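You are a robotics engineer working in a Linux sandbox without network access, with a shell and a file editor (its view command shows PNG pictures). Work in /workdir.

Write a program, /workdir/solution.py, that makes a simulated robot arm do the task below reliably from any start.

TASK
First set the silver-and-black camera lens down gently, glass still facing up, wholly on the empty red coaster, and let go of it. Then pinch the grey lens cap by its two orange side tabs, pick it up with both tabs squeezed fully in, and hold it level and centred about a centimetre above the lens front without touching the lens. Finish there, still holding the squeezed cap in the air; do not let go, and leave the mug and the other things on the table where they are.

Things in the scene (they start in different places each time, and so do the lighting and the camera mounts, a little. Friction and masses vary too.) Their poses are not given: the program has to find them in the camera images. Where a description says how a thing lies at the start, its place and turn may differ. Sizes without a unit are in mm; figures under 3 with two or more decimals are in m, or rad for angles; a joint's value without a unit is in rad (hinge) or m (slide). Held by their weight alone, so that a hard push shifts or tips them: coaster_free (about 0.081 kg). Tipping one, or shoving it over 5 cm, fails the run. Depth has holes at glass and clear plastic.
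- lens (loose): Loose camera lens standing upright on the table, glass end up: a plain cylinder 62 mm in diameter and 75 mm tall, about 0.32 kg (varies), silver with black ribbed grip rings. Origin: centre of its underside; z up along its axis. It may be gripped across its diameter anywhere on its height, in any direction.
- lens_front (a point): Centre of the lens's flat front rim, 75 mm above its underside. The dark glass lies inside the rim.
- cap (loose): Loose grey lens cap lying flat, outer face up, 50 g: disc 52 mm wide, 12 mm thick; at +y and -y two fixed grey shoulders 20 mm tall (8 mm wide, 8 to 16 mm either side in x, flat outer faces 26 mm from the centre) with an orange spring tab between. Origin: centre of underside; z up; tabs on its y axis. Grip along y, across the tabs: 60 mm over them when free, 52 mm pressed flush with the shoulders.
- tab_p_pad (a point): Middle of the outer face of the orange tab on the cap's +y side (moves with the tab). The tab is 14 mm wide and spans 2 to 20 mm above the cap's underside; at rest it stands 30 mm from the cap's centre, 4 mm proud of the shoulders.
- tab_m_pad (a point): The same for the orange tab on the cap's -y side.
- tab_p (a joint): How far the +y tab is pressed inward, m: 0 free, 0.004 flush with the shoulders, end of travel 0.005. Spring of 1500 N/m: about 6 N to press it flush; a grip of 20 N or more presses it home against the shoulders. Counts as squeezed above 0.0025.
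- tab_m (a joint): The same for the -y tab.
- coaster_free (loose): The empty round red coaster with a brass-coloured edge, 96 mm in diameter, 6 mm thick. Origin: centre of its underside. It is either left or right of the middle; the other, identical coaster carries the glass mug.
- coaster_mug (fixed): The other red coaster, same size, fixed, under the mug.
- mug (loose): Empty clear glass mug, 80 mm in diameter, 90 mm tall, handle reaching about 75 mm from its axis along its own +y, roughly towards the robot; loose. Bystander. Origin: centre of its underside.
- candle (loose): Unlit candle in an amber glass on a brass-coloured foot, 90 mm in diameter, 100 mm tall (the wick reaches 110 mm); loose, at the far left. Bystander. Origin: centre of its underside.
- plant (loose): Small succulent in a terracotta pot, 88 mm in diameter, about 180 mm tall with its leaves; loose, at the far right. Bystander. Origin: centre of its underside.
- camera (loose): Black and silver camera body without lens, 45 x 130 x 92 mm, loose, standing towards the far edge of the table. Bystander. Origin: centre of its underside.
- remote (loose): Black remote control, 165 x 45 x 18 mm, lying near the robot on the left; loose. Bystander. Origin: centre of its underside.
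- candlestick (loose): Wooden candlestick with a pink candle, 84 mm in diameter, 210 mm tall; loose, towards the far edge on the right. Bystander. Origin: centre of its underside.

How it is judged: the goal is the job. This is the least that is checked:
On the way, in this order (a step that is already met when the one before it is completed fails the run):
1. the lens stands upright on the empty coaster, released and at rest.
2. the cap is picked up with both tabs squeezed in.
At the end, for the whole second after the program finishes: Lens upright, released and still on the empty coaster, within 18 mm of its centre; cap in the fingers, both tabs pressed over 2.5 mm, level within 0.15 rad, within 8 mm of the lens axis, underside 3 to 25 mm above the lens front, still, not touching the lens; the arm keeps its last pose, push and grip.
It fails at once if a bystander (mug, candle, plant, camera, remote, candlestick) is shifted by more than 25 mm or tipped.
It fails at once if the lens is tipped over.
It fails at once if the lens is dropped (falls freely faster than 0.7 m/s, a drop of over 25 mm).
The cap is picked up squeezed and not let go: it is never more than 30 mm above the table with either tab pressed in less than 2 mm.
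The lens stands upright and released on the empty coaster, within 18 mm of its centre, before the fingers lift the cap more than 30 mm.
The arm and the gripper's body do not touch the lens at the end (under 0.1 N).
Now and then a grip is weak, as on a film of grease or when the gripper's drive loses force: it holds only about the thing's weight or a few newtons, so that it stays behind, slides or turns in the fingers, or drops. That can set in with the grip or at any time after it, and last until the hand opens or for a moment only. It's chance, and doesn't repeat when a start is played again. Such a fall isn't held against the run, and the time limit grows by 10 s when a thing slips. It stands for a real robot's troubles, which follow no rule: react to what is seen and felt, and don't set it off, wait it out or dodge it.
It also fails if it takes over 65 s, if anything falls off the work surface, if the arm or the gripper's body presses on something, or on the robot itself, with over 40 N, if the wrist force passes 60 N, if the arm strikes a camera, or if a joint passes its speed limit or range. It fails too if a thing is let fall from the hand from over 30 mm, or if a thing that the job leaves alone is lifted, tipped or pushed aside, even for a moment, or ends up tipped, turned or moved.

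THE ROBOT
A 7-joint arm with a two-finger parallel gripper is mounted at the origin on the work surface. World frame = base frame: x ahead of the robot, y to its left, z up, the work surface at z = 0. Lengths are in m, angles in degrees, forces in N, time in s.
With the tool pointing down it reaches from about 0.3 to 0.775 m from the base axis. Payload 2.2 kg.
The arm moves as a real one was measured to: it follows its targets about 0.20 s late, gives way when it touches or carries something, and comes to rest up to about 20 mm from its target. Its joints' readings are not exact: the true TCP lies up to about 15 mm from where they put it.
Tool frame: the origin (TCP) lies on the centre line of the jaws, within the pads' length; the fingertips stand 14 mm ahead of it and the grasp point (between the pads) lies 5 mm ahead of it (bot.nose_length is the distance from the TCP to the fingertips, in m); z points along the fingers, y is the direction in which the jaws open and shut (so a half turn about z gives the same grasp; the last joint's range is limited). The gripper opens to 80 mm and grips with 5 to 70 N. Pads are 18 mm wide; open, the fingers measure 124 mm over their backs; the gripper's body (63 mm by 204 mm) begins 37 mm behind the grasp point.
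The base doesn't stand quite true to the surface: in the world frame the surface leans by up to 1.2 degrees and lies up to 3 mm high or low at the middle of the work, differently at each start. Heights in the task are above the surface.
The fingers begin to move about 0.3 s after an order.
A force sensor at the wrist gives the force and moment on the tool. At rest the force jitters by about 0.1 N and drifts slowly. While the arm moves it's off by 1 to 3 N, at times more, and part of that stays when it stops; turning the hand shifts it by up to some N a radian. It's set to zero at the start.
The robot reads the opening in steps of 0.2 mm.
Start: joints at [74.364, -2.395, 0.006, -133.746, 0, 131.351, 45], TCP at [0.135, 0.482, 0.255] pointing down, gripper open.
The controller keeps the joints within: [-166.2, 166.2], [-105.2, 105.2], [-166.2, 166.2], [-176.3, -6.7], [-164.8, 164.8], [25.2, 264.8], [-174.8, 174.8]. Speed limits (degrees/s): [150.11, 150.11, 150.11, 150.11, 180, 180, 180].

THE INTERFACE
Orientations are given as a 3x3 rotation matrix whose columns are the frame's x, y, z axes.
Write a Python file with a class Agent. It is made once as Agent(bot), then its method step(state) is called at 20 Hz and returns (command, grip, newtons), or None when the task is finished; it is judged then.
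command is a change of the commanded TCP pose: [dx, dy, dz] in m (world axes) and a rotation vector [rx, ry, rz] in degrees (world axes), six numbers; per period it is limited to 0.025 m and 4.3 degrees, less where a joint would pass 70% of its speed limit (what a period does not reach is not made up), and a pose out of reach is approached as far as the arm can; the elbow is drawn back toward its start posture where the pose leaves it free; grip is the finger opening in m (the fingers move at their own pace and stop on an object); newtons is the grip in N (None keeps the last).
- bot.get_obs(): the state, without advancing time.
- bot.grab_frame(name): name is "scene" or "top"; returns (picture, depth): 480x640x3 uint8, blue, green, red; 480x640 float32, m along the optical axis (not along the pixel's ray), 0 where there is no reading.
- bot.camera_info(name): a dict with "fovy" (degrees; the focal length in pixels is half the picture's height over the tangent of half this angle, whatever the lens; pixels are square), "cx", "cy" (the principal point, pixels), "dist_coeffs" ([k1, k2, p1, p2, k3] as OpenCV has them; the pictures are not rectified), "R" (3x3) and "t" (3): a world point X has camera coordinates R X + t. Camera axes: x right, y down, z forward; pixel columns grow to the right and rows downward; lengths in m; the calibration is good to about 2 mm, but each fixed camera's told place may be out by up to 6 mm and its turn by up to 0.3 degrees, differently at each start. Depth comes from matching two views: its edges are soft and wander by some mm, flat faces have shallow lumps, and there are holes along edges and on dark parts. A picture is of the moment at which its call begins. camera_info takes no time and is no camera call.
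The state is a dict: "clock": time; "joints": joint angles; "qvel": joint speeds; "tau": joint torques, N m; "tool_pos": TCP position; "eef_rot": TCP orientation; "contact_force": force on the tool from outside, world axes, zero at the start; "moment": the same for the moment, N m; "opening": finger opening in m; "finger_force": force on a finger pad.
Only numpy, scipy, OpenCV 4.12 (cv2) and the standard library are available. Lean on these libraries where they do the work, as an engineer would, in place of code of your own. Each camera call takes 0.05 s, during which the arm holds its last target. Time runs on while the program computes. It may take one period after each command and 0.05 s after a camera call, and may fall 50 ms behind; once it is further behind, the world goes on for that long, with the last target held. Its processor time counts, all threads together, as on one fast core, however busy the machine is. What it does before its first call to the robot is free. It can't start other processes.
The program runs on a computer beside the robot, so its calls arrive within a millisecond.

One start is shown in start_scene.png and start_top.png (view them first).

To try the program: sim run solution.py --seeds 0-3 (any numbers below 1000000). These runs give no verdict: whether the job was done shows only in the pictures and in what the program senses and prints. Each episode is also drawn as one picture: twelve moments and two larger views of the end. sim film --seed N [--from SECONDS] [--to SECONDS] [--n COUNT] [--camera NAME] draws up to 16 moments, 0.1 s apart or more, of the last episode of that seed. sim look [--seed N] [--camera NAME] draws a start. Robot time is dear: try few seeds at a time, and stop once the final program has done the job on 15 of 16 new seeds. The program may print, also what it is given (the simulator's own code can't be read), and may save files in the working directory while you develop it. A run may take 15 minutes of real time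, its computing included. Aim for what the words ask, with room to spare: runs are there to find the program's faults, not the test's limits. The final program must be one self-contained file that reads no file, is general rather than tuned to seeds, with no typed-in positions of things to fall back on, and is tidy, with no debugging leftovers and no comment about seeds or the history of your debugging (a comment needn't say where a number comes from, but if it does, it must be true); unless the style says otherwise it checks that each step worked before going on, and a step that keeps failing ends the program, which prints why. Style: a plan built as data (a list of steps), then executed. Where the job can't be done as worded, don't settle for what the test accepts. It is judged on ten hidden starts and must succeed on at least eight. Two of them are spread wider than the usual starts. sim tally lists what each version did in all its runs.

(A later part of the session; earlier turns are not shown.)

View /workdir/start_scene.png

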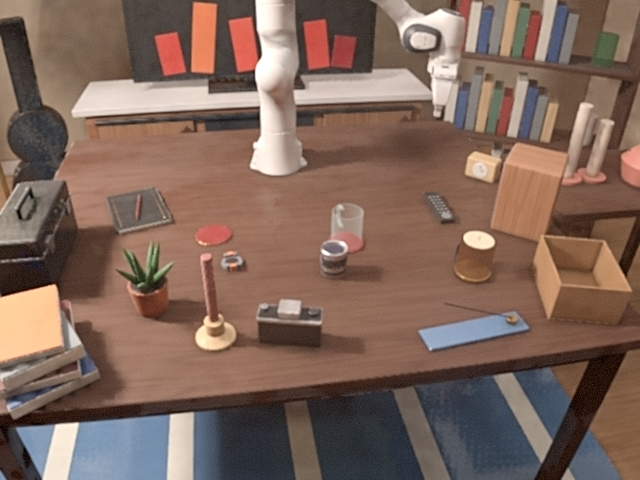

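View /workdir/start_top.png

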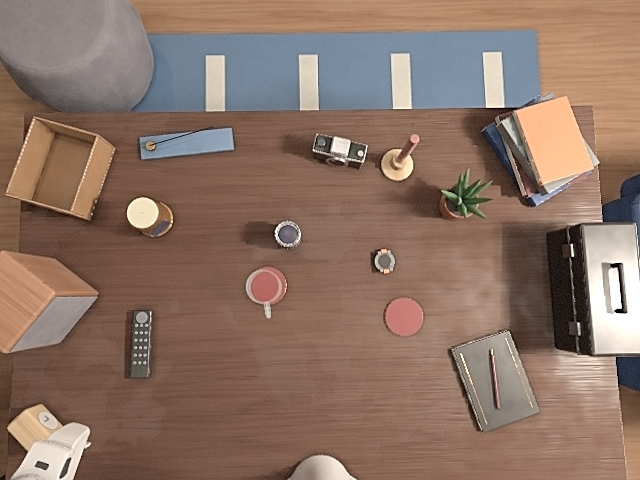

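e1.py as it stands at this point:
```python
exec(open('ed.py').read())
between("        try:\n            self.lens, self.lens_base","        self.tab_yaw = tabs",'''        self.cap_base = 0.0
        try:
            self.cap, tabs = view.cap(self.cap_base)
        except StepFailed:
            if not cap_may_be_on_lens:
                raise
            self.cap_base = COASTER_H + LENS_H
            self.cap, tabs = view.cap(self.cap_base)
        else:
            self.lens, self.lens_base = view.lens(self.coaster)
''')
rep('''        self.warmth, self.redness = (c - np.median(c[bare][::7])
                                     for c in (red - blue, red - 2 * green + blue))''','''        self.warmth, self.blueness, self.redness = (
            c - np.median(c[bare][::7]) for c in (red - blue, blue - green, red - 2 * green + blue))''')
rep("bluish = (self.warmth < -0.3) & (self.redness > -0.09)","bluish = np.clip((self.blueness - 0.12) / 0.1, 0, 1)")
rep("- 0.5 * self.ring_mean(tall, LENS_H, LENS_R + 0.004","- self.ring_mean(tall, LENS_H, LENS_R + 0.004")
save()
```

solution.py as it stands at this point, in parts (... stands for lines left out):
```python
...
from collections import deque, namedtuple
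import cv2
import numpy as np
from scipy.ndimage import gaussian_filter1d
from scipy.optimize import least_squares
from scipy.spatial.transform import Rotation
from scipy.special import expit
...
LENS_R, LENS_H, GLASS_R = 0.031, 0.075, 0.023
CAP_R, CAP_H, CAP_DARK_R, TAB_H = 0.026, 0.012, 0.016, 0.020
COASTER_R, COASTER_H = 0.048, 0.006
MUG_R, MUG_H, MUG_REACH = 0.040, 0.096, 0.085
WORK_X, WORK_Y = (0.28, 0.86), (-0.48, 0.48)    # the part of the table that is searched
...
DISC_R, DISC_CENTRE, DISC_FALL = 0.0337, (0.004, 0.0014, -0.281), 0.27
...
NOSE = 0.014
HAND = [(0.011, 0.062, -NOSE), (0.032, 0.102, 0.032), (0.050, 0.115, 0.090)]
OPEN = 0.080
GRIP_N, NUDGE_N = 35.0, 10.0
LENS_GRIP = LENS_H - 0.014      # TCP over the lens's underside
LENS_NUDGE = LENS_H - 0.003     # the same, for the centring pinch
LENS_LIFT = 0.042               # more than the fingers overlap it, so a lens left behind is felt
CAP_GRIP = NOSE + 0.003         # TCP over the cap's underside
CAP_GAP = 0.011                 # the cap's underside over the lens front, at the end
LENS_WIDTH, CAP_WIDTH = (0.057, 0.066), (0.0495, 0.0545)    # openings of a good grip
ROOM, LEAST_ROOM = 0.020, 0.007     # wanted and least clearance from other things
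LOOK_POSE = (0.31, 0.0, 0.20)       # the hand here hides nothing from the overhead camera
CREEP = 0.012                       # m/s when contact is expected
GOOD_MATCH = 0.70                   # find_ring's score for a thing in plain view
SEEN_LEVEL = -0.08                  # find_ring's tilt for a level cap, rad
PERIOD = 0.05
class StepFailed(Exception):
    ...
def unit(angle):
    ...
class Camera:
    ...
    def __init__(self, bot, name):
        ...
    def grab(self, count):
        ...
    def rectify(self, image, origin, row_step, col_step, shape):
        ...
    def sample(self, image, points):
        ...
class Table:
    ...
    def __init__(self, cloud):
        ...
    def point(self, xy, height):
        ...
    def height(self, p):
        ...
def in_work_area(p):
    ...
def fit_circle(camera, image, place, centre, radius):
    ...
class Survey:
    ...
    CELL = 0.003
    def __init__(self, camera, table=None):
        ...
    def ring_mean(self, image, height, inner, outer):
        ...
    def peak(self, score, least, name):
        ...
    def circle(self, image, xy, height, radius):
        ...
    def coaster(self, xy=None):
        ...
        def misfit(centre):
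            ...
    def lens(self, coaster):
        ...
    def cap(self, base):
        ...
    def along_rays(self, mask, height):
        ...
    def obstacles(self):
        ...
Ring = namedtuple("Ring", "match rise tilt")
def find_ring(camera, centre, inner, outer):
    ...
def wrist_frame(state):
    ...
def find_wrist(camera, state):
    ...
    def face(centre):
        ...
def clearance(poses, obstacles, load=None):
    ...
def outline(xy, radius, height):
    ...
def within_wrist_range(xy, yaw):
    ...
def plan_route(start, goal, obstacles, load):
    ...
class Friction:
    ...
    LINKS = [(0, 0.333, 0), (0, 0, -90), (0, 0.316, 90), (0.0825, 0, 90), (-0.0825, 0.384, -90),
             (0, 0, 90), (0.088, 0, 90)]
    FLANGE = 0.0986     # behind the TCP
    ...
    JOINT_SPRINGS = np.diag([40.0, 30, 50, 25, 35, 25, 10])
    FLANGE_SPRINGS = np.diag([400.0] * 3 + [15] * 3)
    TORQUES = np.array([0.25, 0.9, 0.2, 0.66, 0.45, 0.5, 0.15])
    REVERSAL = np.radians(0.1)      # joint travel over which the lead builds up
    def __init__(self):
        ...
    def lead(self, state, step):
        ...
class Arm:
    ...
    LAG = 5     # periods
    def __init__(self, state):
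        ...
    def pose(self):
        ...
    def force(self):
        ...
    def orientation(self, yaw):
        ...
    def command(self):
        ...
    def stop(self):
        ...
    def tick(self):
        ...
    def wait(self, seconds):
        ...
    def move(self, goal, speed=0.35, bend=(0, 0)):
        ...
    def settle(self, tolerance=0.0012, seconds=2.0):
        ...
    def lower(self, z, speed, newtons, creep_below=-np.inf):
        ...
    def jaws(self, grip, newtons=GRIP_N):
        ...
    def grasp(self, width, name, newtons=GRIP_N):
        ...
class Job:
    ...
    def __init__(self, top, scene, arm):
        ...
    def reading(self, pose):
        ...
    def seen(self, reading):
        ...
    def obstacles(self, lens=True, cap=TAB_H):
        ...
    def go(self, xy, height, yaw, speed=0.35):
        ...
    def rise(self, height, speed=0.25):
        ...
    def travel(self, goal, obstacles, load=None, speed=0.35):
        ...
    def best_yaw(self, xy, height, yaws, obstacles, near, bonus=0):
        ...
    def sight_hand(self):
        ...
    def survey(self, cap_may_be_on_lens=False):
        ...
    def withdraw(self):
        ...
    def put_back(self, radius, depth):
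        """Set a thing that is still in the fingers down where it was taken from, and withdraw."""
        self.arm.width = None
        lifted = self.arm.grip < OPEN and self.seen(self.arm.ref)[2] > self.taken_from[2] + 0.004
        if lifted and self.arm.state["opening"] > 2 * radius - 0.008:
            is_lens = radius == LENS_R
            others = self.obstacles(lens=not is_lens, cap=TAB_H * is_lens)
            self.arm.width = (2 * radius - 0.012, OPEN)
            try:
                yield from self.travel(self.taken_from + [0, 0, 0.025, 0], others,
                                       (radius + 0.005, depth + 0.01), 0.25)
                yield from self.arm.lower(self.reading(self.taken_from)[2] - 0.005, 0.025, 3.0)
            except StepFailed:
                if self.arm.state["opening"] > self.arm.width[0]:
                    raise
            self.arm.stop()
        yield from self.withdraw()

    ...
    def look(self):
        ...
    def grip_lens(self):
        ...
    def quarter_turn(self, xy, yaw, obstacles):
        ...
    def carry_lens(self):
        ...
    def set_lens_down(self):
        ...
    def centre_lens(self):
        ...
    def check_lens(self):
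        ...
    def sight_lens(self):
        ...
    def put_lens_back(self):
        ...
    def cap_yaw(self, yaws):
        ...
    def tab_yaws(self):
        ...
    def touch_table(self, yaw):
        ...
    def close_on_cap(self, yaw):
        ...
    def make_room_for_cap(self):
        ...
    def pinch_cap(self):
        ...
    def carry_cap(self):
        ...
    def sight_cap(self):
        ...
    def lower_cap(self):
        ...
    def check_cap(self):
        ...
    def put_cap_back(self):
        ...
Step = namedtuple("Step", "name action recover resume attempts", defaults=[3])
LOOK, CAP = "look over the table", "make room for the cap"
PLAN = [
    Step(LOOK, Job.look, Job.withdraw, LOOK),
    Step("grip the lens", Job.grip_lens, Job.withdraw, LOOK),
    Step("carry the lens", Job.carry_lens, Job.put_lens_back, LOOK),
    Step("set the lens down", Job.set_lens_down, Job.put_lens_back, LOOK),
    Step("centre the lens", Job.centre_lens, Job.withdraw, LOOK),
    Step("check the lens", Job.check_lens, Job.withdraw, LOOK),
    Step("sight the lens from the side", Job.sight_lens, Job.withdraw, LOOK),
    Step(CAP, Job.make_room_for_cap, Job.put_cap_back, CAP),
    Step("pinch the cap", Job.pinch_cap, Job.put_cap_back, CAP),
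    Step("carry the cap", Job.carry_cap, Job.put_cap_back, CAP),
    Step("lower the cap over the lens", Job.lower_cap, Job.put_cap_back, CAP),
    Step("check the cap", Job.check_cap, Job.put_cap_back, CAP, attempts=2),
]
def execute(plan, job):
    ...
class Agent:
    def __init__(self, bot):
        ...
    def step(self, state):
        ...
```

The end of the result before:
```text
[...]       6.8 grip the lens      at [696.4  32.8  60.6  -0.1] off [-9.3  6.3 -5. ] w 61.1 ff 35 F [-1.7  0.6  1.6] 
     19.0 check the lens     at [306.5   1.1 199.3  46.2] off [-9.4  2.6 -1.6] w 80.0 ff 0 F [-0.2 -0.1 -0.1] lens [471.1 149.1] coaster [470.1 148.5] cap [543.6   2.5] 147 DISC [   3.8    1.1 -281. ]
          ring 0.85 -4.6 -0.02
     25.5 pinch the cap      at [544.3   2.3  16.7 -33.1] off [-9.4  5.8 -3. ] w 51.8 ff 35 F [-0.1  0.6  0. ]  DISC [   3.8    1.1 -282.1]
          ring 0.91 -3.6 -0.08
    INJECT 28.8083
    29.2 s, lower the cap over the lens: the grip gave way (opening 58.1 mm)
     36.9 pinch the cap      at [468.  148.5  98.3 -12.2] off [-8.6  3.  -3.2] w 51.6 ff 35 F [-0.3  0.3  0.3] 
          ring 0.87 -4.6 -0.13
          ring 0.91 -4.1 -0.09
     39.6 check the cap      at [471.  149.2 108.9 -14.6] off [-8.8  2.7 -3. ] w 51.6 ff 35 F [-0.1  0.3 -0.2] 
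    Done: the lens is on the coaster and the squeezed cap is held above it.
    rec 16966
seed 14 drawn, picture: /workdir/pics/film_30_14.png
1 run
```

```bash
cd /workdir; cat > e1.py <<'E'
exec(open('ed.py').read())
rep('''        self.arm.width = None
        lifted =''','''        self.arm.width = None
        yield from self.arm.wait(0.2)
        lifted =''')
save()
E
python3 e1.py; cat solution.py | head -420
```

```bash
cd /workdir; tail -n +421 solution.py; awk 'length>104' solution.py
```

```text
"""Stand a camera lens on the empty coaster, then hold its cap, squeezed, just above it.

The overhead camera finds the things and the dark disc on top of the wrist, which ties the
arm's readings to the picture. Heights are found by touch. The jaws centre the lens on the
coaster in two directions, so its axis is known in the arm's own readings. PLAN, at the end of
the file, lists the steps; each one checks its result, and names the step to go back to if not.
"""
from collections import deque, namedtuple

import cv2
import numpy as np
from scipy.ndimage import gaussian_filter1d
from scipy.optimize import least_squares
from scipy.spatial.transform import Rotation
from scipy.special import expit

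# Sizes of the things, m.
LENS_R, LENS_H, GLASS_R = 0.031, 0.075, 0.023
CAP_R, CAP_H, CAP_DARK_R, TAB_H = 0.026, 0.012, 0.016, 0.020
COASTER_R, COASTER_H = 0.048, 0.006
MUG_R, MUG_H, MUG_REACH = 0.040, 0.096, 0.085
WORK_X, WORK_Y = (0.28, 0.86), (-0.48, 0.48)    # the part of the table that is searched

# The dark disc on top of the wrist: radius, centre in the wrist frame, and fall toward its front.
DISC_R, DISC_CENTRE, DISC_FALL = 0.0337, (0.004, 0.0014, -0.281), 0.27

# The hand as boxes: half size along tool x and y, and the underside's height over the TCP.
NOSE = 0.014
HAND = [(0.011, 0.062, -NOSE), (0.032, 0.102, 0.032), (0.050, 0.115, 0.090)]
OPEN = 0.080
GRIP_N, NUDGE_N = 35.0, 10.0

LENS_GRIP = LENS_H - 0.014      # TCP over the lens's underside
LENS_NUDGE = LENS_H - 0.003     # the same, for the centring pinch
LENS_LIFT = 0.042               # more than the fingers overlap it, so a lens left behind is felt
CAP_GRIP = NOSE + 0.003         # TCP over the cap's underside
CAP_GAP = 0.011                 # the cap's underside over the lens front, at the end
LENS_WIDTH, CAP_WIDTH = (0.057, 0.066), (0.0495, 0.0545)    # openings of a good grip
ROOM, LEAST_ROOM = 0.020, 0.007     # wanted and least clearance from other things
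LOOK_POSE = (0.31, 0.0, 0.20)       # the hand here hides nothing from the overhead camera
CREEP = 0.012                       # m/s when contact is expected
GOOD_MATCH = 0.70                   # find_ring's score for a thing in plain view
SEEN_LEVEL = -0.08                  # find_ring's tilt for a level cap, rad
PERIOD = 0.05


class StepFailed(Exception):
    """A step's check did not pass; the text says why."""


def unit(angle):
    return np.stack([np.cos(angle), np.sin(angle)], -1)


# ---------------------------------------------------------------------------------- vision

class Camera:
    """A fixed camera: projection, and the ray of each pixel."""

    def __init__(self, bot, name):
        info = bot.camera_info(name)
        self.bot, self.name = bot, name
        self.R, self.t = np.array(info["R"]), np.array(info["t"])
        self.dist = np.array(info["dist_coeffs"], float)
        f = 240 / np.tan(np.radians(info["fovy"] / 2))
        self.K = np.array([[f, 0, info["cx"]], [0, f, info["cy"]], [0, 0, 1]])
        self.centre = -self.R.T @ self.t
        pixels = np.dstack(np.meshgrid(np.arange(640.), np.arange(480.))).reshape(-1, 1, 2)
        flat = cv2.undistortPoints(pixels, self.K, self.dist).reshape(480, 640, 2)
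        self.rays = (np.dstack([flat, np.ones((480, 640))]) @ self.R).astype(np.float32)

    def grab(self, count):
        """Mean picture and world points (NaN at depth holes) over a few frames."""
        frames = [self.bot.grab_frame(self.name) for _ in range(count)]
        picture = sum(f[0].astype(np.float32) for f in frames) / count
        seen = sum((f[1] > 0).astype(np.float32) for f in frames)
        depth = sum(f[1] for f in frames) / np.where(2 * seen > count, seen, np.nan)
        return picture, self.centre.astype(np.float32) + self.rays * depth[..., None]

    def rectify(self, image, origin, row_step, col_step, shape):
        """Resample an image on the plane grid origin + row * row_step + column * col_step."""
        to_camera = np.c_[self.R @ col_step, self.R @ row_step, self.R @ origin + self.t]
        maps = cv2.initUndistortRectifyMap(self.K, self.dist, np.linalg.inv(to_camera), np.eye(3),
                                           shape[::-1], cv2.CV_32FC1)
        return cv2.remap(image, *maps, cv2.INTER_LINEAR, borderMode=cv2.BORDER_REPLICATE)

    def sample(self, image, points):
        """Image values at a 2-D array of world points."""
        uv, _ = cv2.projectPoints(points.reshape(-1, 3), cv2.Rodrigues(self.R)[0], self.t,
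                                  self.K, self.dist)
        uv = uv.reshape(points.shape[:2] + (2,)).astype(np.float32)
        return cv2.remap(image, uv, None, cv2.INTER_CUBIC, borderMode=cv2.BORDER_REPLICATE)


class Table:
    """The work surface as a plane, fitted to the overhead camera's points."""

    def __init__(self, cloud):
        p = cloud[::5, ::5].reshape(-1, 3).astype(float)
        p = p[in_work_area(p) & (np.abs(p[:, 2]) < 0.035)]
        terms, keep = np.c_[p[:, :2], np.ones(len(p))], np.ones(len(p), bool)
        for _ in range(6):
            fit = np.linalg.lstsq(terms[keep], p[keep, 2], rcond=None)[0]
            rest = p[:, 2] - terms @ fit
            keep = np.abs(rest) < 2.5 * rest[keep].std()
        self.slope, self.level = fit[:2], fit[2]
        self.normal = np.r_[-self.slope, 1] / np.hypot(1, np.hypot(*self.slope))

    def point(self, xy, height):
        """The point at a height above the surface."""
        xy = np.asarray(xy)
        return np.concatenate([xy, (xy @ self.slope + self.level + height)[..., None]], -1)

    def height(self, p):
        return p[..., 2] - p[..., :2] @ self.slope - self.level


def in_work_area(p):
    return ((p[..., 0] > WORK_X[0]) & (p[..., 0] < WORK_X[1])
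            & (p[..., 1] > WORK_Y[0]) & (p[..., 1] < WORK_Y[1]))


def fit_circle(camera, image, place, centre, radius):
    """Refine the centre of a circle of known radius across which the image rises outward.

    place() lifts xy points onto the circle's plane. Returns the centre and the share of the
    outline that was found on the fitted circle.
    """
    spokes = unit(np.linspace(0, 2 * np.pi, 48, endpoint=False))
    radii = radius + np.arange(-0.006, 0.0061, 0.0005)
    for _ in range(2):
        profile = camera.sample(image, place(centre + spokes[:, None] * radii[:, None]))
        rise = profile[:, 4:] - profile[:, :-4]
        clear = rise.max(1) >= 0.3 * np.percentile(rise.max(1), 75)
        edge = (centre + spokes * radii[2 + rise.argmax(1), None])[clear]
        fit = least_squares(lambda c: np.hypot(*(edge - c).T) - radius, centre,
                            loss="cauchy", f_scale=0.0015, max_nfev=10)
        centre = fit.x
    return centre, np.sum(np.abs(fit.fun) < 0.0025) / len(spokes)


class Survey:
    """One overhead view of the table, and the things found in it."""

    CELL = 0.003

    def __init__(self, camera, table=None):
        self.camera = camera
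        picture, self.cloud = camera.grab(3)
        self.table = table or Table(self.cloud)
        self.heights = self.table.height(self.cloud).astype(np.float32)
        self.holes = np.isnan(self.heights).astype(np.float32)
        blue, green, red = cv2.split(cv2.log(picture + 5))
        self.grey = cv2.cvtColor(picture, cv2.COLOR_BGR2GRAY)
        self.leaf = (green - red > 0.03) & (green - blue > 0.1)
        self.orange = (picture[..., 2] - picture[..., 0]) * self.grey
        # Colour ratios are taken against the bare table's, which cancels the lighting.
        bare = (np.abs(self.heights) < 0.004) & in_work_area(self.cloud)
        self.warmth, self.blueness, self.redness = (
            c - np.median(c[bare][::7]) for c in (red - blue, blue - green, red - 2 * green + blue))

    def ring_mean(self, image, height, inner, outer):
        """Map of the image's mean over a ring about each place, on a plane above the table."""
        shape = tuple(int((hi - lo) / self.CELL) for lo, hi in (WORK_X, WORK_Y))
        steps = self.CELL * np.c_[np.eye(2), self.table.slope]
        view = self.camera.rectify(image.astype(np.float32),
                                   self.table.point([WORK_X[0], WORK_Y[0]], height), *steps, shape)
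        n = int(outer / self.CELL)
        r = np.hypot(*np.mgrid[-n:n + 1, -n:n + 1]) * self.CELL
        ring = ((r >= inner) & (r <= outer)).astype(np.float32)
        return cv2.filter2D(view, -1, ring / ring.sum())

    def peak(self, score, least, name):
        cell = np.unravel_index(score.argmax(), score.shape)
        if score[cell] < least:
            raise StepFailed(f"cannot see {name}")
        return np.array([WORK_X[0], WORK_Y[0]]) + np.array(cell) * self.CELL

    def circle(self, image, xy, height, radius):
        return fit_circle(self.camera, image, lambda p: self.table.point(p, height), xy, radius)[0]

    def coaster(self, xy=None):
        """The red disc without glass on it, or the one near xy. What stands on it is left out."""
        red = np.clip(self.redness / 0.28, 0, 1)
        if xy is None:
            xy = self.peak(self.ring_mean(red - 2 * self.holes, COASTER_H, 0, COASTER_R),
                           0.4, "the empty coaster")
        tall = cv2.medianBlur((~(self.heights < 0.018)).astype(np.float32), 3)
        flat = 1 - cv2.dilate(tall, np.ones((5, 5)))
        grid = xy + np.dstack(np.mgrid[-0.07:0.07:41j, -0.07:0.07:41j])
        red, flat = (self.camera.sample(i, self.table.point(grid, COASTER_H)) for i in (red, flat))

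        def misfit(centre):
            soft_disc = expit((COASTER_R - np.linalg.norm(grid - centre, axis=2)) / 0.002)
            return (flat * (soft_disc - red)).ravel()

        return least_squares(misfit, xy, x_scale=0.003, max_nfev=15).x

    def lens(self, coaster):
        """The lens's axis and the height it stands on: bluish glass in a brighter rim."""
        tall = np.abs(self.heights - LENS_H - COASTER_H / 2) < 0.015
        bluish = np.clip((self.blueness - 0.12) / 0.1, 0, 1)
        score = (self.ring_mean(tall, LENS_H, 0, LENS_R) * self.ring_mean(bluish, LENS_H, 0, GLASS_R)
                 - self.ring_mean(tall, LENS_H, LENS_R + 0.004, LENS_R + 0.012))
        xy = self.peak(score, 0.3, "the lens standing upright")
        base = COASTER_H if np.hypot(*(xy - coaster)) < COASTER_R else 0.0
        inside = xy + 0.6 * GLASS_R * unit(np.arange(12.))[None]
        glass = np.median(self.camera.sample(self.grey, self.table.point(inside, base + LENS_H)))
        rim = np.minimum(self.grey, 1.6 * glass)    # glints would pull the edge outward
        return self.circle(rim, xy, base + LENS_H, GLASS_R), base

    def cap(self, base):
        """The cap's centre and the direction of its tabs: a low grey disc, dark in the middle."""
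        face = base + CAP_H
        grey_thing = (self.warmth < -0.15) & (self.heights > base + 0.003) & (self.heights < base + 0.03)
        shade = cv2.log(self.grey + 5)
        rim = (self.ring_mean(shade, face, CAP_DARK_R + 0.002, CAP_R - 0.002)
               - self.ring_mean(shade, face, 0, CAP_DARK_R - 0.002))
        score = (self.ring_mean(grey_thing, face, 0, CAP_R) * np.clip(rim / 0.4, 0, 1)
                 - self.ring_mean(grey_thing, face, CAP_R + 0.008, CAP_R + 0.016))
        xy = self.circle(shade, self.peak(score, 0.48, "the cap lying face up"), face, CAP_DARK_R)
        angles = np.radians(np.arange(360))
        band = xy + unit(angles)[:, None] * np.linspace(0.021, 0.028, 5)[:, None]
        orange = self.camera.sample(self.orange, self.table.point(band, base + TAB_H))
        both = orange.mean(1).reshape(2, 180).sum(0)
        weight = np.maximum(both - (both.max() + np.median(both)) / 2, 0)
        tabs = (weight * np.exp(2j * angles[:180])).sum() / weight.sum()
        if abs(tabs) < 0.85:
            raise StepFailed("cannot make out the cap's tabs")
        return xy, np.angle(tabs) / 2

    def along_rays(self, mask, height):
        """Where the rays of the masked pixels are at a height above the table."""
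        rays, eye = self.camera.rays[mask], self.camera.centre
        reach = (self.table.height(eye) - height) / -(rays[:, 2] - rays[:, :2] @ self.table.slope)
        return eye[:2] + rays[:, :2] * reach[:, None]

    def obstacles(self):
        """Rows of (x, y, height) on all that stands on the table."""
        heights = cv2.medianBlur(np.nan_to_num(self.heights), 3)
        solid = (heights > 0.011) & (heights < 0.26) & in_work_area(self.cloud)
        # The mug shows only as holes in the depth: a ring, and the handle outside it.
        mug = self.peak(self.ring_mean(self.holes, MUG_H / 2, MUG_R - 0.006, MUG_R + 0.003),
                        0.3, "the mug")
        glass = self.along_rays(cv2.medianBlur(self.holes, 3) > 0, 0.6 * MUG_H)
        reach = np.hypot(*(glass - mug).T)
        handle = glass[(reach > MUG_R + 0.014) & (reach < MUG_REACH)]
        # Depth misses the thin tips of leaves, so they are put just above the leaf nearby.
        tips = cv2.dilate(heights * (solid & self.leaf), np.ones((11, 11))) + 0.025
        leaf = self.leaf & (tips > 0.08)
        rows = np.r_[np.c_[self.cloud[solid][:, :2], heights[solid]],
                     np.c_[self.along_rays(leaf, tips[leaf]), tips[leaf]],
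                     np.c_[handle, np.full(len(handle), MUG_H)], outline(mug, MUG_R, MUG_H)]
        rows = rows[np.argsort(-rows[:, 2])]
        cells = np.round(rows[:, :2] / 0.006) @ [1000, 1]
        return rows[np.unique(cells, return_index=True)[1]]


Ring = namedtuple("Ring", "match rise tilt")


def find_ring(camera, centre, inner, outer):
    """Look from the side for a dark disc in a lighter ring, lying about level near centre.

    Returns how well it matches (0 to 1), how far above centre it shows in the view, and its
    tilt toward the camera, judged from the distance between its near and far edges.
    """
    shade = cv2.log(cv2.cvtColor(camera.grab(2)[0], cv2.COLOR_BGR2GRAY) + 10)
    sight = (centre - camera.centre) / np.linalg.norm(centre - camera.centre)
    right = np.cross(sight, [0, 0, 1]) / np.hypot(*sight[:2])
    up = np.cross(right, sight)
    cell, size, rows, cols = 0.0005, 64, 36, 22     # the model's half size and the search range
    corner = centre - cell * ((size + rows) * up + (size + cols) * right)
    view = camera.rectify(shade, corner, cell * up, cell * right,
                          (2 * (size + rows) + 1, 2 * (size + cols) + 1))
    v, u = np.mgrid[-size:size + 1, -size:size + 1] * cell
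    r = np.hypot(u, v / sight[2])
    model = cv2.GaussianBlur((r > inner).astype(np.float32), (0, 0), 4)
    score = cv2.matchTemplate(view, model, cv2.TM_CCOEFF_NORMED, mask=(r < outer).astype(np.float32))
    _, match, _, (col, row) = cv2.minMaxLoc(np.nan_to_num(score, posinf=0))
    middle = centre + cell * ((row - rows) * up + (col - cols) * right)
    along = np.linspace(-inner, inner, 161)
    strip = middle + along[:, None, None] * up + np.linspace(-0.006, 0.006, 7)[:, None] * right
    slope = gaussian_filter1d(camera.sample(shade, strip).mean(1), 4, order=1)
    near, far = along[slope[:80].argmin()], along[80 + slope[80:].argmax()]
    tilt = np.arcsin((far - near) / (2 * inner)) + np.arcsin(sight[2])
    return Ring(match, (row - rows) * cell + (near + far) / 2, tilt)


def wrist_frame(state):
    """The tool frame without the last joint's turn: x points away from the base."""
    turn = Rotation.from_euler("z", 45 - state["joints"][6], degrees=True)
    return state["eef_rot"] @ turn.as_matrix()


def find_wrist(camera, state):
    """The centre of the wrist's dark disc as the camera sees it, or None."""
    picture, cloud = camera.grab(2)
    shade = cv2.log(cv2.cvtColor(picture, cv2.COLOR_BGR2GRAY) + 5)
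    frame = wrist_frame(state)
    told = state["tool_pos"] + frame @ DISC_CENTRE
    slope = -DISC_FALL * frame[:2, 0]
    near = cloud[np.abs(cloud[..., 2] - told[2]) < 0.035].astype(float)

    def face(centre):
        """The disc's plane, from the depth about a centre."""
        p = near[np.hypot(*(near[:, :2] - centre).T) < 0.7 * DISC_R]
        level = np.median(p[:, 2] - p[:, :2] @ slope) if len(p) > 50 else told[2] - told[:2] @ slope
        return lambda xy: np.concatenate([xy, (level + xy @ slope)[..., None]], -1)

    cell, half = 0.0015, 45
    view = camera.rectify(shade, face(told[:2])(told[:2] - half * cell),
                          *(cell * np.c_[np.eye(2), slope]), (2 * half + 1,) * 2)
    r = np.hypot(*np.mgrid[-26:27, -26:27]) * cell - DISC_R
    outside, inside = (r > 0) & (r < 0.004), (r < 0) & (r > -0.004)
    edge = (outside / outside.sum() - inside / inside.sum()).astype(np.float32)
    score = cv2.matchTemplate(view, edge, cv2.TM_CCORR)
    centre = told[:2] + cell * (np.array(np.unravel_index(score.argmax(), score.shape)) - half + 26)
    place = face(centre)
    centre, found = fit_circle(camera, np.exp(shade), place, centre, DISC_R)
    return place(centre) if found > 0.6 else None


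# ---------------------------------------------------------------------------------- clearance

def clearance(poses, obstacles, load=None):
    """Distance from the hand, and from a load box in it, to the nearest obstacle point.

    poses are rows of (x, y, TCP height, yaw).
    """
    poses = np.atleast_2d(poses)
    low, high = poses[:, :2].min(0) - 0.17, poses[:, :2].max(0) + 0.17
    near = obstacles[((obstacles[:, :2] > low) & (obstacles[:, :2] < high)).all(1)]
    dx, dy = near[:, 0] - poses[:, :1], near[:, 1] - poses[:, 1:2]
    cos, sin = np.cos(poses[:, 3:]), np.sin(poses[:, 3:])
    u, v = np.abs(dx * cos + dy * sin), np.abs(dx * sin - dy * cos)
    below = poses[:, 2:3] - near[:, 2]
    gaps = [np.maximum(u - hx, 0) ** 2 + np.maximum(v - hy, 0) ** 2 + np.maximum(below + z, 0) ** 2
            for hx, hy, z in HAND]
    if load:
        gaps.append(np.maximum(np.hypot(dx, dy) - load[0], 0) ** 2
                    + np.maximum(below - load[1], 0) ** 2)
    return np.sqrt(np.min(gaps, axis=(0, 2), initial=1.0))


def outline(xy, radius, height):
    """Obstacle points for a round thing."""
    ring = xy + radius * unit(np.linspace(0, 2 * np.pi, 36, endpoint=False))
    return np.c_[np.r_[ring, [xy]], np.full(37, height)]


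def within_wrist_range(xy, yaw):
    turn = np.degrees(yaw - np.arctan2(xy[1], xy[0]))
    return (turn > -105) & (turn < 190)


def plan_route(start, goal, obstacles, load):
    """The lowest, straightest clear way between two poses: (height, bend) of a level arc."""
    span = goal[:2] - start[:2]
    length = np.hypot(*span) + HAND[1][1] * abs(goal[3] - start[3])
    s = np.linspace(0, 1, int(length / 0.015) + 3)[:, None]
    side = np.array([-span[1], span[0]]) / max(np.hypot(*span), 1e-6)
    options = [(rise, bend) for rise in np.arange(0, 0.23, 0.02)
               for bend in ((0, 0.03, -0.03, 0.06, -0.06, 0.09, -0.09) if load else (0,))]
    for rise, bend in sorted(options, key=lambda o: 3 * o[0] + abs(o[1])):
        poses = start + s * (goal - start)
        poses[:, :2] += 4 * s * (1 - s) * bend * side
        poses[:, 2] = max(start[2], goal[2]) + rise
        gaps = clearance(poses, obstacles, load)
        needed = np.minimum(0.8 * gaps[0] + 0.3 * length * s, 0.8 * gaps[-1] + 0.3 * length * (1 - s))
        reach = np.hypot(poses[:, 0], poses[:, 1])
        in_reach = min(0.27, *reach[[0, -1]]) <= reach.min() and reach.max() <= max(0.75, *reach[[0, -1]])
        if in_reach and np.all(gaps >= np.clip(needed.ravel(), 0.004, ROOM)):
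            return poses[0, 2], bend * side
    raise StepFailed("no clear way for the hand")


# ---------------------------------------------------------------------------------- motion

class Friction:
    """Feed-forward for the joints' dry friction: how far the target must lead for the arm to move."""

    # Each link's length, offset and twist (modified Denavit-Hartenberg).
    LINKS = [(0, 0.333, 0), (0, 0, -90), (0, 0.316, 90), (0.0825, 0, 90), (-0.0825, 0.384, -90),
             (0, 0, 90), (0.088, 0, 90)]
    FLANGE = 0.0986     # behind the TCP
    # The arm acts as springs at the joints and at the flange, against these torques (N m).
    JOINT_SPRINGS = np.diag([40.0, 30, 50, 25, 35, 25, 10])
    FLANGE_SPRINGS = np.diag([400.0] * 3 + [15] * 3)
    TORQUES = np.array([0.25, 0.9, 0.2, 0.66, 0.45, 0.5, 0.15])
    REVERSAL = np.radians(0.1)      # joint travel over which the lead builds up

    def __init__(self):
        self.direction = np.zeros(7)

    def lead(self, state, step):
        """The lead (shift and turn), given the latest step of the wanted pose."""
        frame, axes, origins = np.eye(4), [], []
        for (a, d, twist), angle in zip(self.LINKS, np.radians(state["joints"])):
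            ct, st = np.cos(np.radians(twist)), np.sin(np.radians(twist))
            c, s = np.cos(angle), np.sin(angle)
            frame = frame @ [[c, -s, 0, a], [s * ct, c * ct, -st, -st * d],
                             [s * st, c * st, ct, ct * d], [0, 0, 0, 1]]
            axes.append(frame[:3, 2])
            origins.append(frame[:3, 3])
        tcp, flange = (np.c_[np.cross(axes, p - np.array(origins)), axes].T for p in
                       (state["tool_pos"], state["tool_pos"] - self.FLANGE * axes[-1]))
        self.direction = np.clip(self.direction + np.linalg.pinv(tcp, 0.01) @ step / self.REVERSAL, -1, 1)
        stiffness = self.JOINT_SPRINGS + flange.T @ self.FLANGE_SPRINGS @ flange
        return tcp @ np.linalg.solve(stiffness, self.TORQUES * self.direction)


class Arm:
    """Makes the arm's readings follow a reference pose (x, y, z, yaw), hand square to the table.

    The arm lags and sticks, so a PI loop compares it with the reference of a moment ago.
    The moves are generators that yield once per period.
    """

    LAG = 5     # periods
```

```text

    def __init__(self, state):
        self.state = state
        self.sent_pos, self.sent_rot = state["tool_pos"].copy(), Rotation.from_matrix(state["eef_rot"])
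        self.lean = Rotation.identity()
        self.ref = self.pose
        self.past = deque([self.ref] * self.LAG, self.LAG)
        self.bias, self.wanted, self.friction = np.zeros(6), np.zeros(6), Friction()
        self.servo = False
        self.pressed = 0        # periods in a row with a high wrist force
        self.grip, self.newtons = OPEN, GRIP_N
        self.width = None       # range of the opening while a thing is held

    @property
    def pose(self):
        rot = self.lean.inv().as_matrix() @ self.state["eef_rot"]
        yaw = np.arctan2(rot[1, 0], rot[0, 0])
        return np.r_[self.state["tool_pos"], (yaw + 0.75 * np.pi) % (2 * np.pi) - 0.75 * np.pi]

    @property
    def force(self):
        return np.array(self.state["contact_force"])

    def orientation(self, yaw):
        return self.lean * Rotation.from_euler("xz", [np.pi, yaw])

    def command(self):
        """This period's change of the commanded pose, and the grip."""
        due = self.past[0]
        self.past.append(self.ref.copy())
        error = np.zeros(6)
        if self.servo:
            twist = self.orientation(due[3]) * Rotation.from_matrix(self.state["eef_rot"]).inv()
            rate = (self.ref - due) * [1, 1, 1, 0.05] / (self.LAG * PERIOD)
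            calm = 1 / (1 + (np.linalg.norm(rate) / 0.07) ** 2)
            error = calm * np.r_[due[:3] - self.state["tool_pos"], 0.5 * twist.as_rotvec()]
            self.bias += 0.12 * error
        trim = self.bias + 0.3 * error
        wanted = np.r_[self.ref[:3], 0, 0, self.ref[3]] + trim
        trim += self.friction.lead(self.state, (wanted - self.wanted) * self.servo)
        self.wanted = wanted
        shift = self.ref[:3] + trim[:3] - self.sent_pos
        turn = (Rotation.from_rotvec(trim[3:]) * self.orientation(self.ref[3])
                * self.sent_rot.inv()).as_rotvec(degrees=True)
        shift *= min(1, 0.024 / max(np.linalg.norm(shift), 1e-9))
        turn *= min(1, 4.2 / max(np.linalg.norm(turn), 1e-9))
        self.sent_pos = self.sent_pos + shift
        self.sent_rot = Rotation.from_rotvec(turn, degrees=True) * self.sent_rot
        return np.r_[shift, turn], self.grip, self.newtons

    def stop(self):
        """Stay where the arm is now, and stop pushing."""
        self.ref = self.pose
        self.past.extend([self.ref] * self.LAG)
        self.servo = False

    def tick(self):
        """Let one period pass, watching the grip and the wrist force."""
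        yield
        if self.width and not self.width[0] < self.state["opening"] < self.width[1]:
            raise StepFailed(f"the grip gave way (opening {1000 * self.state['opening']:.1f} mm)")
        self.pressed = self.pressed + 1 if np.linalg.norm(self.force) > 20 else 0
        if self.servo and self.pressed > 1:
            raise StepFailed("the hand ran into something")

    def wait(self, seconds):
        for _ in range(round(seconds / PERIOD)):
            yield from self.tick()

    def move(self, goal, speed=0.35, bend=(0, 0)):
        """A smooth move with the given top speed, bowed sideways by bend."""
        start, step = self.ref.copy(), goal - self.ref
        length = np.linalg.norm(step[:3]) + np.hypot(*bend)
        seconds = max(1.5 * length / speed, np.sqrt(5 * length), 1.5 * abs(step[3]) / np.radians(78))
        self.servo = True
        for u in np.linspace(0, 1, int(seconds / PERIOD) + 2)[1:]:
            s = u * u * (3 - 2 * u)
            self.ref = start + s * step + 4 * s * (1 - s) * np.r_[bend, 0, 0]
            yield from self.tick()

    def settle(self, tolerance=0.0012, seconds=2.0):
        """Wait until the arm is at rest on its reference."""
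        self.servo = True
        for _ in range(round(seconds / PERIOD)):
            before = self.pose
            yield from self.tick()
            error = (self.pose - self.ref) * [1, 1, 0.7, 0.04]
            if (np.linalg.norm(error) < tolerance
                    and np.linalg.norm(self.pose[:3] - before[:3]) < 0.25 * tolerance):
                return
        if np.linalg.norm(error) > tolerance + 0.004:
            raise StepFailed("the arm does not reach its target")

    def lower(self, z, speed, newtons, creep_below=-np.inf):
        """Go straight down to z, or until pushed back; returns whether it touched."""
        recent = deque([self.force[2]] * 16, 16)
        self.servo = True
        while self.past[0][2] > z or self.ref[2] > z:
            drop = PERIOD * (speed if self.ref[2] > creep_below else CREEP)
            self.ref = np.r_[self.ref[:2], max(z, self.ref[2] - drop), self.ref[3]]
            yield from self.tick()
            free = np.median(recent)
            if self.force[2] - free > newtons and recent[-1] - free > 0.3 * newtons:
                self.stop()
                return True
            recent.append(self.force[2])
        return False

    def jaws(self, grip, newtons=GRIP_N):
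        """Open or close with the arm held still, until the fingers have stopped."""
        self.grip, self.newtons, self.width, self.servo = grip, newtons, None, False
        yield from self.wait(0.35)
        recent = deque([np.inf], 3)
        for _ in range(50):
            yield from self.tick()
            recent.append(self.state["opening"])
            done = recent[-1] > OPEN - 0.003 if grip else recent[-1] < OPEN - 0.008
            if done and np.ptp(recent) < 0.0005:
                return

    def grasp(self, width, name, newtons=GRIP_N):
        """Close on a thing, check its width, and keep watching that from now on."""
        yield from self.jaws(0.0, newtons)
        if not width[0] < self.state["opening"] < width[1]:
            raise StepFailed(f"bad grip on {name} (opening {1000 * self.state['opening']:.1f} mm)")
        self.width = width
        self.stop()


# ---------------------------------------------------------------------------------- the job

class Job:
    """The steps of the task. Poses here are (x, y, TCP height, yaw) as the camera sees them."""

    def __init__(self, top, scene, arm):
        self.top, self.scene, self.arm = top, scene, arm
        self.table = self.clutter = None
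        self.coaster = self.lens = self.cap = self.tab_yaw = None
        self.lens_base = self.cap_base = 0.0    # heights they stand on
        self.disc = np.array(DISC_CENTRE)       # refined by the lens's place and the table's touch
        self.offset = np.zeros(3)               # seen place of the TCP, less its reading
        self.sightings = []                     # (state, seen centre of the wrist's disc)
        self.pinches = []                       # states at the grips that centred the lens
        self.taken_from = None                  # pose of the latest grip
        self.cap_depth = CAP_GRIP               # the held cap's underside below the TCP
        self.lens_view = self.first_view = None

    def reading(self, pose):
        return np.r_[self.table.point(pose[:2], pose[2]) - self.offset, pose[3]]

    def seen(self, reading):
        p = reading[:3] + self.offset
        return np.r_[p[:2], self.table.height(p), reading[3]]

    def obstacles(self, lens=True, cap=TAB_H):
        parts = [self.clutter]
        if lens:
            parts.append(outline(self.lens, LENS_R, self.lens_base + LENS_H))
        if cap:
            parts.append(outline(self.cap, CAP_R + 0.005, self.cap_base + cap))
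        return np.concatenate(parts)

    def go(self, xy, height, yaw, speed=0.35):
        yield from self.arm.move(self.reading(np.r_[xy, height, yaw]), speed)

    def rise(self, height, speed=0.25):
        here = self.seen(self.arm.ref)
        if abs(height - here[2]) > 0.002:
            yield from self.go(here[:2], height, here[3], speed)

    def travel(self, goal, obstacles, load=None, speed=0.35):
        """Up as far as needed, across, and down. The load is (radius, depth under the TCP)."""
        start = self.seen(self.arm.ref)
        level, bend = plan_route(start, goal, obstacles, load)
        slant = start + np.linspace(0, 1, 30)[:, None] * (goal - start)
        if not load and clearance(slant, obstacles).min() > 1.4 * ROOM:
            yield from self.arm.move(self.reading(goal), speed)
            return
        yield from self.rise(level, speed)
        yield from self.arm.move(self.reading(np.r_[goal[:2], level, goal[3]]), speed, bend)
        yield from self.rise(goal[2], speed)

    def best_yaw(self, xy, height, yaws, obstacles, near, bonus=0):
        """The yaw with room for the hand that is closest to near, and its clearance."""
        gaps = clearance([np.r_[xy, height, yaw] for yaw in yaws], obstacles)
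        merit = (np.minimum(gaps, 1.5 * ROOM) + bonus - 0.003 * np.abs(yaws - near)
                 - (gaps < LEAST_ROOM) - 2 * ~within_wrist_range(xy, yaws))
        return yaws[merit.argmax()], gaps[merit.argmax()]

    def sight_hand(self):
        """Tie the arm's readings to the overhead picture, at the place where it is now."""
        if self.arm.servo:
            yield from self.arm.settle(0.004)
            self.arm.servo = False
            yield from self.arm.wait(0.1)
        centre = find_wrist(self.top, self.arm.state)
        if centre is not None:
            self.sightings.append((self.arm.state, centre))
        if not self.sightings:
            raise StepFailed("cannot make out the disc on the wrist")
        state, centre = min(reversed(self.sightings),
                            key=lambda s: np.linalg.norm(s[0]["tool_pos"] - self.arm.pose[:3]))
        self.offset = centre - state["tool_pos"] - wrist_frame(state) @ self.disc

    def survey(self, cap_may_be_on_lens=False):
        """Find the coaster, the lens and the cap; the first time, also all that is in the way."""
        view = Survey(self.top, self.table)
        self.table = view.table
        self.coaster = view.coaster(self.coaster)
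        self.cap_base = 0.0
        try:
            self.cap, tabs = view.cap(self.cap_base)
        except StepFailed:
            if not cap_may_be_on_lens:
                raise
            self.cap_base = COASTER_H + LENS_H
            self.cap, tabs = view.cap(self.cap_base)
        else:
            self.lens, self.lens_base = view.lens(self.coaster)
        self.tab_yaw = tabs + np.pi / 2
        if self.clutter is None:
            points = view.obstacles()
            self.clutter = points[(np.hypot(*(points[:, :2] - self.lens).T) > LENS_R + 0.011)
                                  & (np.hypot(*(points[:, :2] - self.cap).T) > CAP_R + 0.015)]
            self.arm.lean = Rotation.from_rotvec(np.cross([0, 0, 1], self.table.normal))

    def withdraw(self):
        """Open the hand, and take it up and out of the camera's way."""
        if self.arm.grip < OPEN:
            yield from self.arm.jaws(OPEN)
        if self.clutter is not None:
            here = self.seen(self.arm.ref)
            yield from self.rise(max(here[2], COASTER_H + LENS_H + TAB_H + NOSE + ROOM))
            yaw = np.clip(here[3], -0.8, 0.8)
            yield from self.travel(np.r_[LOOK_POSE, yaw], self.obstacles())
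        yield from self.arm.wait(0.4)

    def put_back(self, radius, depth):
        """Set a thing that is still in the fingers down where it was taken from, and withdraw."""
        self.arm.width = None
        yield from self.arm.wait(0.2)
        lifted = self.arm.grip < OPEN and self.seen(self.arm.ref)[2] > self.taken_from[2] + 0.004
        if lifted and self.arm.state["opening"] > 2 * radius - 0.008:
            is_lens = radius == LENS_R
            others = self.obstacles(lens=not is_lens, cap=TAB_H * is_lens)
            self.arm.width = (2 * radius - 0.012, OPEN)
            try:
                yield from self.travel(self.taken_from + [0, 0, 0.025, 0], others,
                                       (radius + 0.005, depth + 0.01), 0.25)
                yield from self.arm.lower(self.reading(self.taken_from)[2] - 0.005, 0.025, 3.0)
            except StepFailed:
                if self.arm.state["opening"] > self.arm.width[0]:
                    raise
            self.arm.stop()
        yield from self.withdraw()

    # The lens.

    def look(self):
        yield from self.arm.wait(PERIOD)
        self.survey()

    def grip_lens(self):
        others = self.obstacles(lens=False)
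        height = self.lens_base + LENS_GRIP
        yaws = np.radians(np.arange(-90, 150, 5))
        yaw, room = self.best_yaw(self.lens, height, yaws, others, near=0.0)
        if room < LEAST_ROOM:
            raise StepFailed("no room for the hand round the lens")
        above = self.lens_base + LENS_H + NOSE
        yield from self.travel(np.r_[self.lens, above + 0.04, yaw], self.obstacles())
        yield from self.sight_hand()
        yield from self.go(self.lens, above + 0.012, yaw)
        yield from self.arm.settle(0.002)
        if (yield from self.arm.lower(self.reading(np.r_[self.lens, height, yaw])[2], 0.04, 4.5)):
            raise StepFailed("a finger came down on the lens")
        yield from self.arm.settle(0.002)
        self.taken_from = self.seen(self.arm.pose)
        yield from self.arm.grasp(LENS_WIDTH, "the lens")

    def quarter_turn(self, xy, yaw, obstacles):
        """The better of the two quarter turns about the standing lens, and the room it has."""
        turns = []
        for end in (yaw + np.pi / 2, yaw - np.pi / 2):
            sweep = [np.r_[xy, COASTER_H + LENS_NUDGE, y] for y in np.linspace(yaw, end, 7)]
            room = clearance(sweep, obstacles).min() if within_wrist_range(xy, end) else 0.0
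            turns.append((min(room, ROOM), -abs(end), end))
        room, _, end = max(turns)
        return end, room

    def carry_lens(self):
        others = self.obstacles(lens=False, cap=LENS_LIFT)      # go round the cap, not over it
        yield from self.rise(LENS_GRIP + LENS_LIFT, 0.12)
        yield from self.arm.wait(0.35)
        yaws = np.radians(np.arange(-90, 150, 10))
        bonus = np.array([self.quarter_turn(self.coaster, y, others)[1] for y in yaws]) / 2
        yaw, room = self.best_yaw(self.coaster, COASTER_H + LENS_GRIP, yaws, others,
                                  self.arm.ref[3], bonus)
        if room < LEAST_ROOM:
            raise StepFailed("no room for the hand over the coaster")
        yield from self.travel(np.r_[self.coaster, LENS_GRIP + LENS_LIFT, yaw], others,
                               (LENS_R, LENS_GRIP), 0.22)

    def set_lens_down(self):
        yield from self.sight_hand()
        goal = self.reading(np.r_[self.coaster, COASTER_H + LENS_GRIP, self.arm.ref[3]])
        yield from self.arm.move(np.r_[goal[:2], self.arm.ref[2], goal[3]])
        hanging = self.arm.force[2]
        for _ in range(3):
            if not (yield from self.arm.lower(goal[2] - 0.014, 0.035, 3.0, goal[2] + 0.008)):
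                raise StepFailed("the lens did not meet the coaster")
            self.arm.ref[2] -= 0.002
            yield from self.arm.wait(0.35)
            if self.arm.force[2] - hanging > 1.5:
                break
        else:
            raise StepFailed("the coaster does not take the lens's weight")
        self.pinches = [self.arm.state]
        self.lens, self.lens_base = self.seen(self.arm.pose)[:2], COASTER_H
        yield from self.arm.jaws(OPEN)

    def centre_lens(self):
        """A light pinch across the first one puts the lens on the tool's axis both ways."""
        yaw, room = self.quarter_turn(self.lens, self.arm.ref[3], self.obstacles(lens=False))
        if room > 2 * LEAST_ROOM:
            yield from self.rise(COASTER_H + LENS_NUDGE)
            yield from self.go(self.lens, COASTER_H + LENS_NUDGE, yaw)
            yield from self.arm.settle(0.002)
            yield from self.arm.grasp(LENS_WIDTH, "the lens", NUDGE_N)
            self.pinches.append(self.arm.state)
        yield from self.sight_hand()
        yield from self.withdraw()

    def check_lens(self):
        """See the lens on the coaster, and learn from its place where the jaws truly were."""
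        self.survey()
        off = np.hypot(*(self.lens - self.coaster))
        if off > COASTER_R - LENS_R - 0.005:
            raise StepFailed(f"the lens stands {1000 * off:.0f} mm off the coaster's centre")
        miss = np.zeros(3)
        for state in self.pinches:
            across = state["eef_rot"][:2, 1]
            miss[:2] += across * (across @ (self.lens - state["tool_pos"][:2] - self.offset[:2]))
        if np.linalg.norm(miss) < 0.012:
            self.disc -= wrist_frame(self.pinches[-1]).T @ miss
            self.offset = self.offset + miss
        yield from self.arm.wait(PERIOD)

    def sight_lens(self):
        """Note how far from its overhead place the side camera shows the lens front."""
        front = self.table.point(self.lens, COASTER_H + LENS_H)
        self.lens_view = find_ring(self.scene, front, GLASS_R, LENS_R)
        yield from self.arm.wait(PERIOD)

    def put_lens_back(self):
        yield from self.put_back(LENS_R, LENS_GRIP)

    # The cap.

    def cap_yaw(self, yaws):
        others = self.obstacles(lens=not self.cap_base, cap=None)
        return self.best_yaw(self.cap, self.cap_base + NOSE, yaws, others, near=0.3)

    def tab_yaws(self):
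        return self.tab_yaw + np.pi * np.arange(-2, 2)

    def touch_table(self, yaw):
        """Feel for the table beside the cap, and correct the hand's height by it."""
        z = self.reading(np.r_[self.cap, NOSE, yaw])[2]
        if not (yield from self.arm.lower(z - 0.014, 0.025, 3.0, z + 0.008)):
            raise StepFailed("the fingers did not meet the table")
        high = self.arm.pose[2] - z
        if high > CAP_H - 0.001:
            raise StepFailed("a finger came down on the cap")
        self.offset[2] -= high
        self.disc[2] -= high

    def close_on_cap(self, yaw):
        """Straddle the cap, and close with the fingertips just above what it lies on."""
        above = self.cap_base + TAB_H + NOSE
        yield from self.travel(np.r_[self.cap, above + 0.03, yaw], self.obstacles())
        yield from self.sight_hand()
        yield from self.go(self.cap, above + 0.008, yaw)
        yield from self.arm.settle(0.0015)
        if not self.cap_base:
            yield from self.touch_table(yaw)
        yield from self.go(self.cap, self.cap_base + CAP_GRIP, yaw, 0.03)
        yield from self.arm.settle(0.0012)
        self.taken_from = self.seen(self.arm.pose)
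        yield from self.arm.grasp(CAP_WIDTH, "the cap")
        self.cap_depth = self.seen(self.arm.pose)[2] - self.cap_base

    def make_room_for_cap(self):
        """If the hand cannot get at the tabs, take the cap by its rim and move it clear."""
        tab_yaw, room = self.cap_yaw(self.tab_yaws())
        if room >= LEAST_ROOM or self.cap_base:
            return
        rim_yaws = (self.tab_yaws()[:, None] + np.radians([90, 78, 102, 66, 114])).ravel()
        yaw, room = self.cap_yaw(rim_yaws)
        others = self.obstacles(cap=None)
        spots = [self.cap + r * unit(a) for r in (0.015, 0.03, 0.045, 0.06, 0.08)
                 for a in np.linspace(0, 2 * np.pi, 16, endpoint=False)]
        for spot in spots if room >= LEAST_ROOM else []:
            way = [np.r_[xy, NOSE, yaw] for xy in np.linspace(self.cap, spot, 6)]
            if (clearance(np.r_[spot, NOSE, tab_yaw], others)[0] > ROOM
                    and clearance(way, others, (CAP_R + 0.005, NOSE)).min() >= LEAST_ROOM
                    and np.hypot(*(spot - self.coaster)) > COASTER_R + HAND[0][1] + 0.01
                    and spot[0] > LOOK_POSE[0] + 0.07):
                break
        else:
            raise StepFailed("no room for the hand round the cap")
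        yield from self.close_on_cap(yaw)
        yield from self.rise(self.cap_depth + 0.010)
        yield from self.go(spot, self.cap_depth + 0.010, yaw, 0.1)
        yield from self.rise(self.cap_depth)
        yield from self.arm.settle(0.002)
        self.cap = spot
        yield from self.withdraw()
        self.survey()

    def pinch_cap(self):
        yaw, room = self.cap_yaw(self.tab_yaws())
        if room < LEAST_ROOM:
            raise StepFailed("no room for the hand at the cap's tabs")
        yield from self.close_on_cap(yaw)

    def carry_cap(self):
        height = COASTER_H + LENS_H + self.cap_depth + CAP_GAP
        sight = self.scene.centre[:2] - self.lens
        facing = np.arctan2(sight[1], sight[0])
        yaws = facing + np.radians(np.arange(-90, 200, 10))
        yaw, _ = self.best_yaw(self.lens, height, yaws, self.clutter, facing)
        yield from self.rise(self.cap_base + self.cap_depth + 0.025, 0.08)
        yield from self.travel(np.r_[self.lens, height + 0.015, yaw], self.obstacles(cap=None),
                               (CAP_R + 0.005, self.cap_depth), 0.25)

    def sight_cap(self):
        """The side camera's view of the held cap, against where the fingers should have it."""
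        face = self.arm.pose[:3] + self.offset + [0, 0, CAP_H - self.cap_depth]
        return find_ring(self.scene, face, CAP_DARK_R, CAP_R - 0.003)

    def lower_cap(self):
        yield from self.sight_hand()
        self.first_view = self.sight_cap()
        goal = self.reading(np.r_[self.lens, COASTER_H + LENS_H + self.cap_depth + CAP_GAP,
                                  self.arm.ref[3]])
        yield from self.arm.move(np.r_[goal[:2], self.arm.ref[2], goal[3]])
        if (yield from self.arm.lower(goal[2], 0.02, 3.0)):
            raise StepFailed("the cap touched the lens")
        yield from self.arm.settle(0.0008, 2.5)
        self.arm.servo = False
        yield from self.arm.wait(0.2)

    def check_cap(self):
        """See that the cap has neither slid nor turned in the fingers."""
        view = self.sight_cap()
        if view.match < GOOD_MATCH:
            print("The side camera has no clear view of the cap; only its grip was checked.")
        elif abs(view.tilt - SEEN_LEVEL) > 0.13:
            raise StepFailed("the cap has turned in the fingers")
        elif any(other.match > GOOD_MATCH and abs(view.rise - other.rise) > allowed
                 for other, allowed in ((self.lens_view, 0.0045), (self.first_view, 0.003))):
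            raise StepFailed("the cap has slid in the fingers")
        yield from self.arm.wait(PERIOD)

    def put_cap_back(self):
        yield from self.put_back(CAP_R, CAP_GRIP)
        self.survey(cap_may_be_on_lens=True)
        if np.hypot(*(self.lens - self.coaster)) > COASTER_R - LENS_R:
            raise StepFailed("the lens is no longer wholly on the coaster")


# When a step's check fails, recover is run and the plan goes on from the step named by resume.
Step = namedtuple("Step", "name action recover resume attempts", defaults=[3])
LOOK, CAP = "look over the table", "make room for the cap"

PLAN = [
    Step(LOOK, Job.look, Job.withdraw, LOOK),
    Step("grip the lens", Job.grip_lens, Job.withdraw, LOOK),
    Step("carry the lens", Job.carry_lens, Job.put_lens_back, LOOK),
    Step("set the lens down", Job.set_lens_down, Job.put_lens_back, LOOK),
    Step("centre the lens", Job.centre_lens, Job.withdraw, LOOK),
    Step("check the lens", Job.check_lens, Job.withdraw, LOOK),
    Step("sight the lens from the side", Job.sight_lens, Job.withdraw, LOOK),
    Step(CAP, Job.make_room_for_cap, Job.put_cap_back, CAP),
    Step("pinch the cap", Job.pinch_cap, Job.put_cap_back, CAP),
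    Step("carry the cap", Job.carry_cap, Job.put_cap_back, CAP),
    Step("lower the cap over the lens", Job.lower_cap, Job.put_cap_back, CAP),
    Step("check the cap", Job.check_cap, Job.put_cap_back, CAP, attempts=2),
]


def execute(plan, job):
    """Run the steps in order; after a failure recover and resume, or give up and say why."""
    names = [step.name for step in plan]
    failures = dict.fromkeys(names, 0)
    index = 0
    while index < len(plan):
        step = plan[index]
        try:
            yield from step.action(job)
            index += 1
        except StepFailed as problem:
            failures[step.name] += 1
            print(f"{job.arm.state['clock']:.1f} s, {step.name}: {problem}")
            if failures[step.name] == step.attempts:
                print(f"Giving up: '{step.name}' failed {step.attempts} times.")
                return
            job.arm.stop()
            try:
                yield from step.recover(job)
            except StepFailed as reason:
                print(f"Giving up: cannot recover, {reason}.")
                return
            index = names.index(step.resume)
    print("Done: the lens is on the coaster and the squeezed cap is held above it.")


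class Agent:
    def __init__(self, bot):
        top, scene = Camera(bot, "top"), Camera(bot, "scene")
        self.arm = Arm(bot.get_obs())
        self.run = execute(PLAN, Job(top, scene, self.arm))

    def step(self, state):
        self.arm.state = state
        try:
            next(self.run)
        except StopIteration:
            return None
        return self.arm.command()
        grey_thing = (self.warmth < -0.15) & (self.heights > base + 0.003) & (self.heights < base + 0.03)
        in_reach = min(0.27, *reach[[0, -1]]) <= reach.min() and reach.max() <= max(0.75, *reach[[0, -1]])
        self.direction = np.clip(self.direction + np.linalg.pinv(tcp, 0.01) @ step / self.REVERSAL, -1, 1)
```

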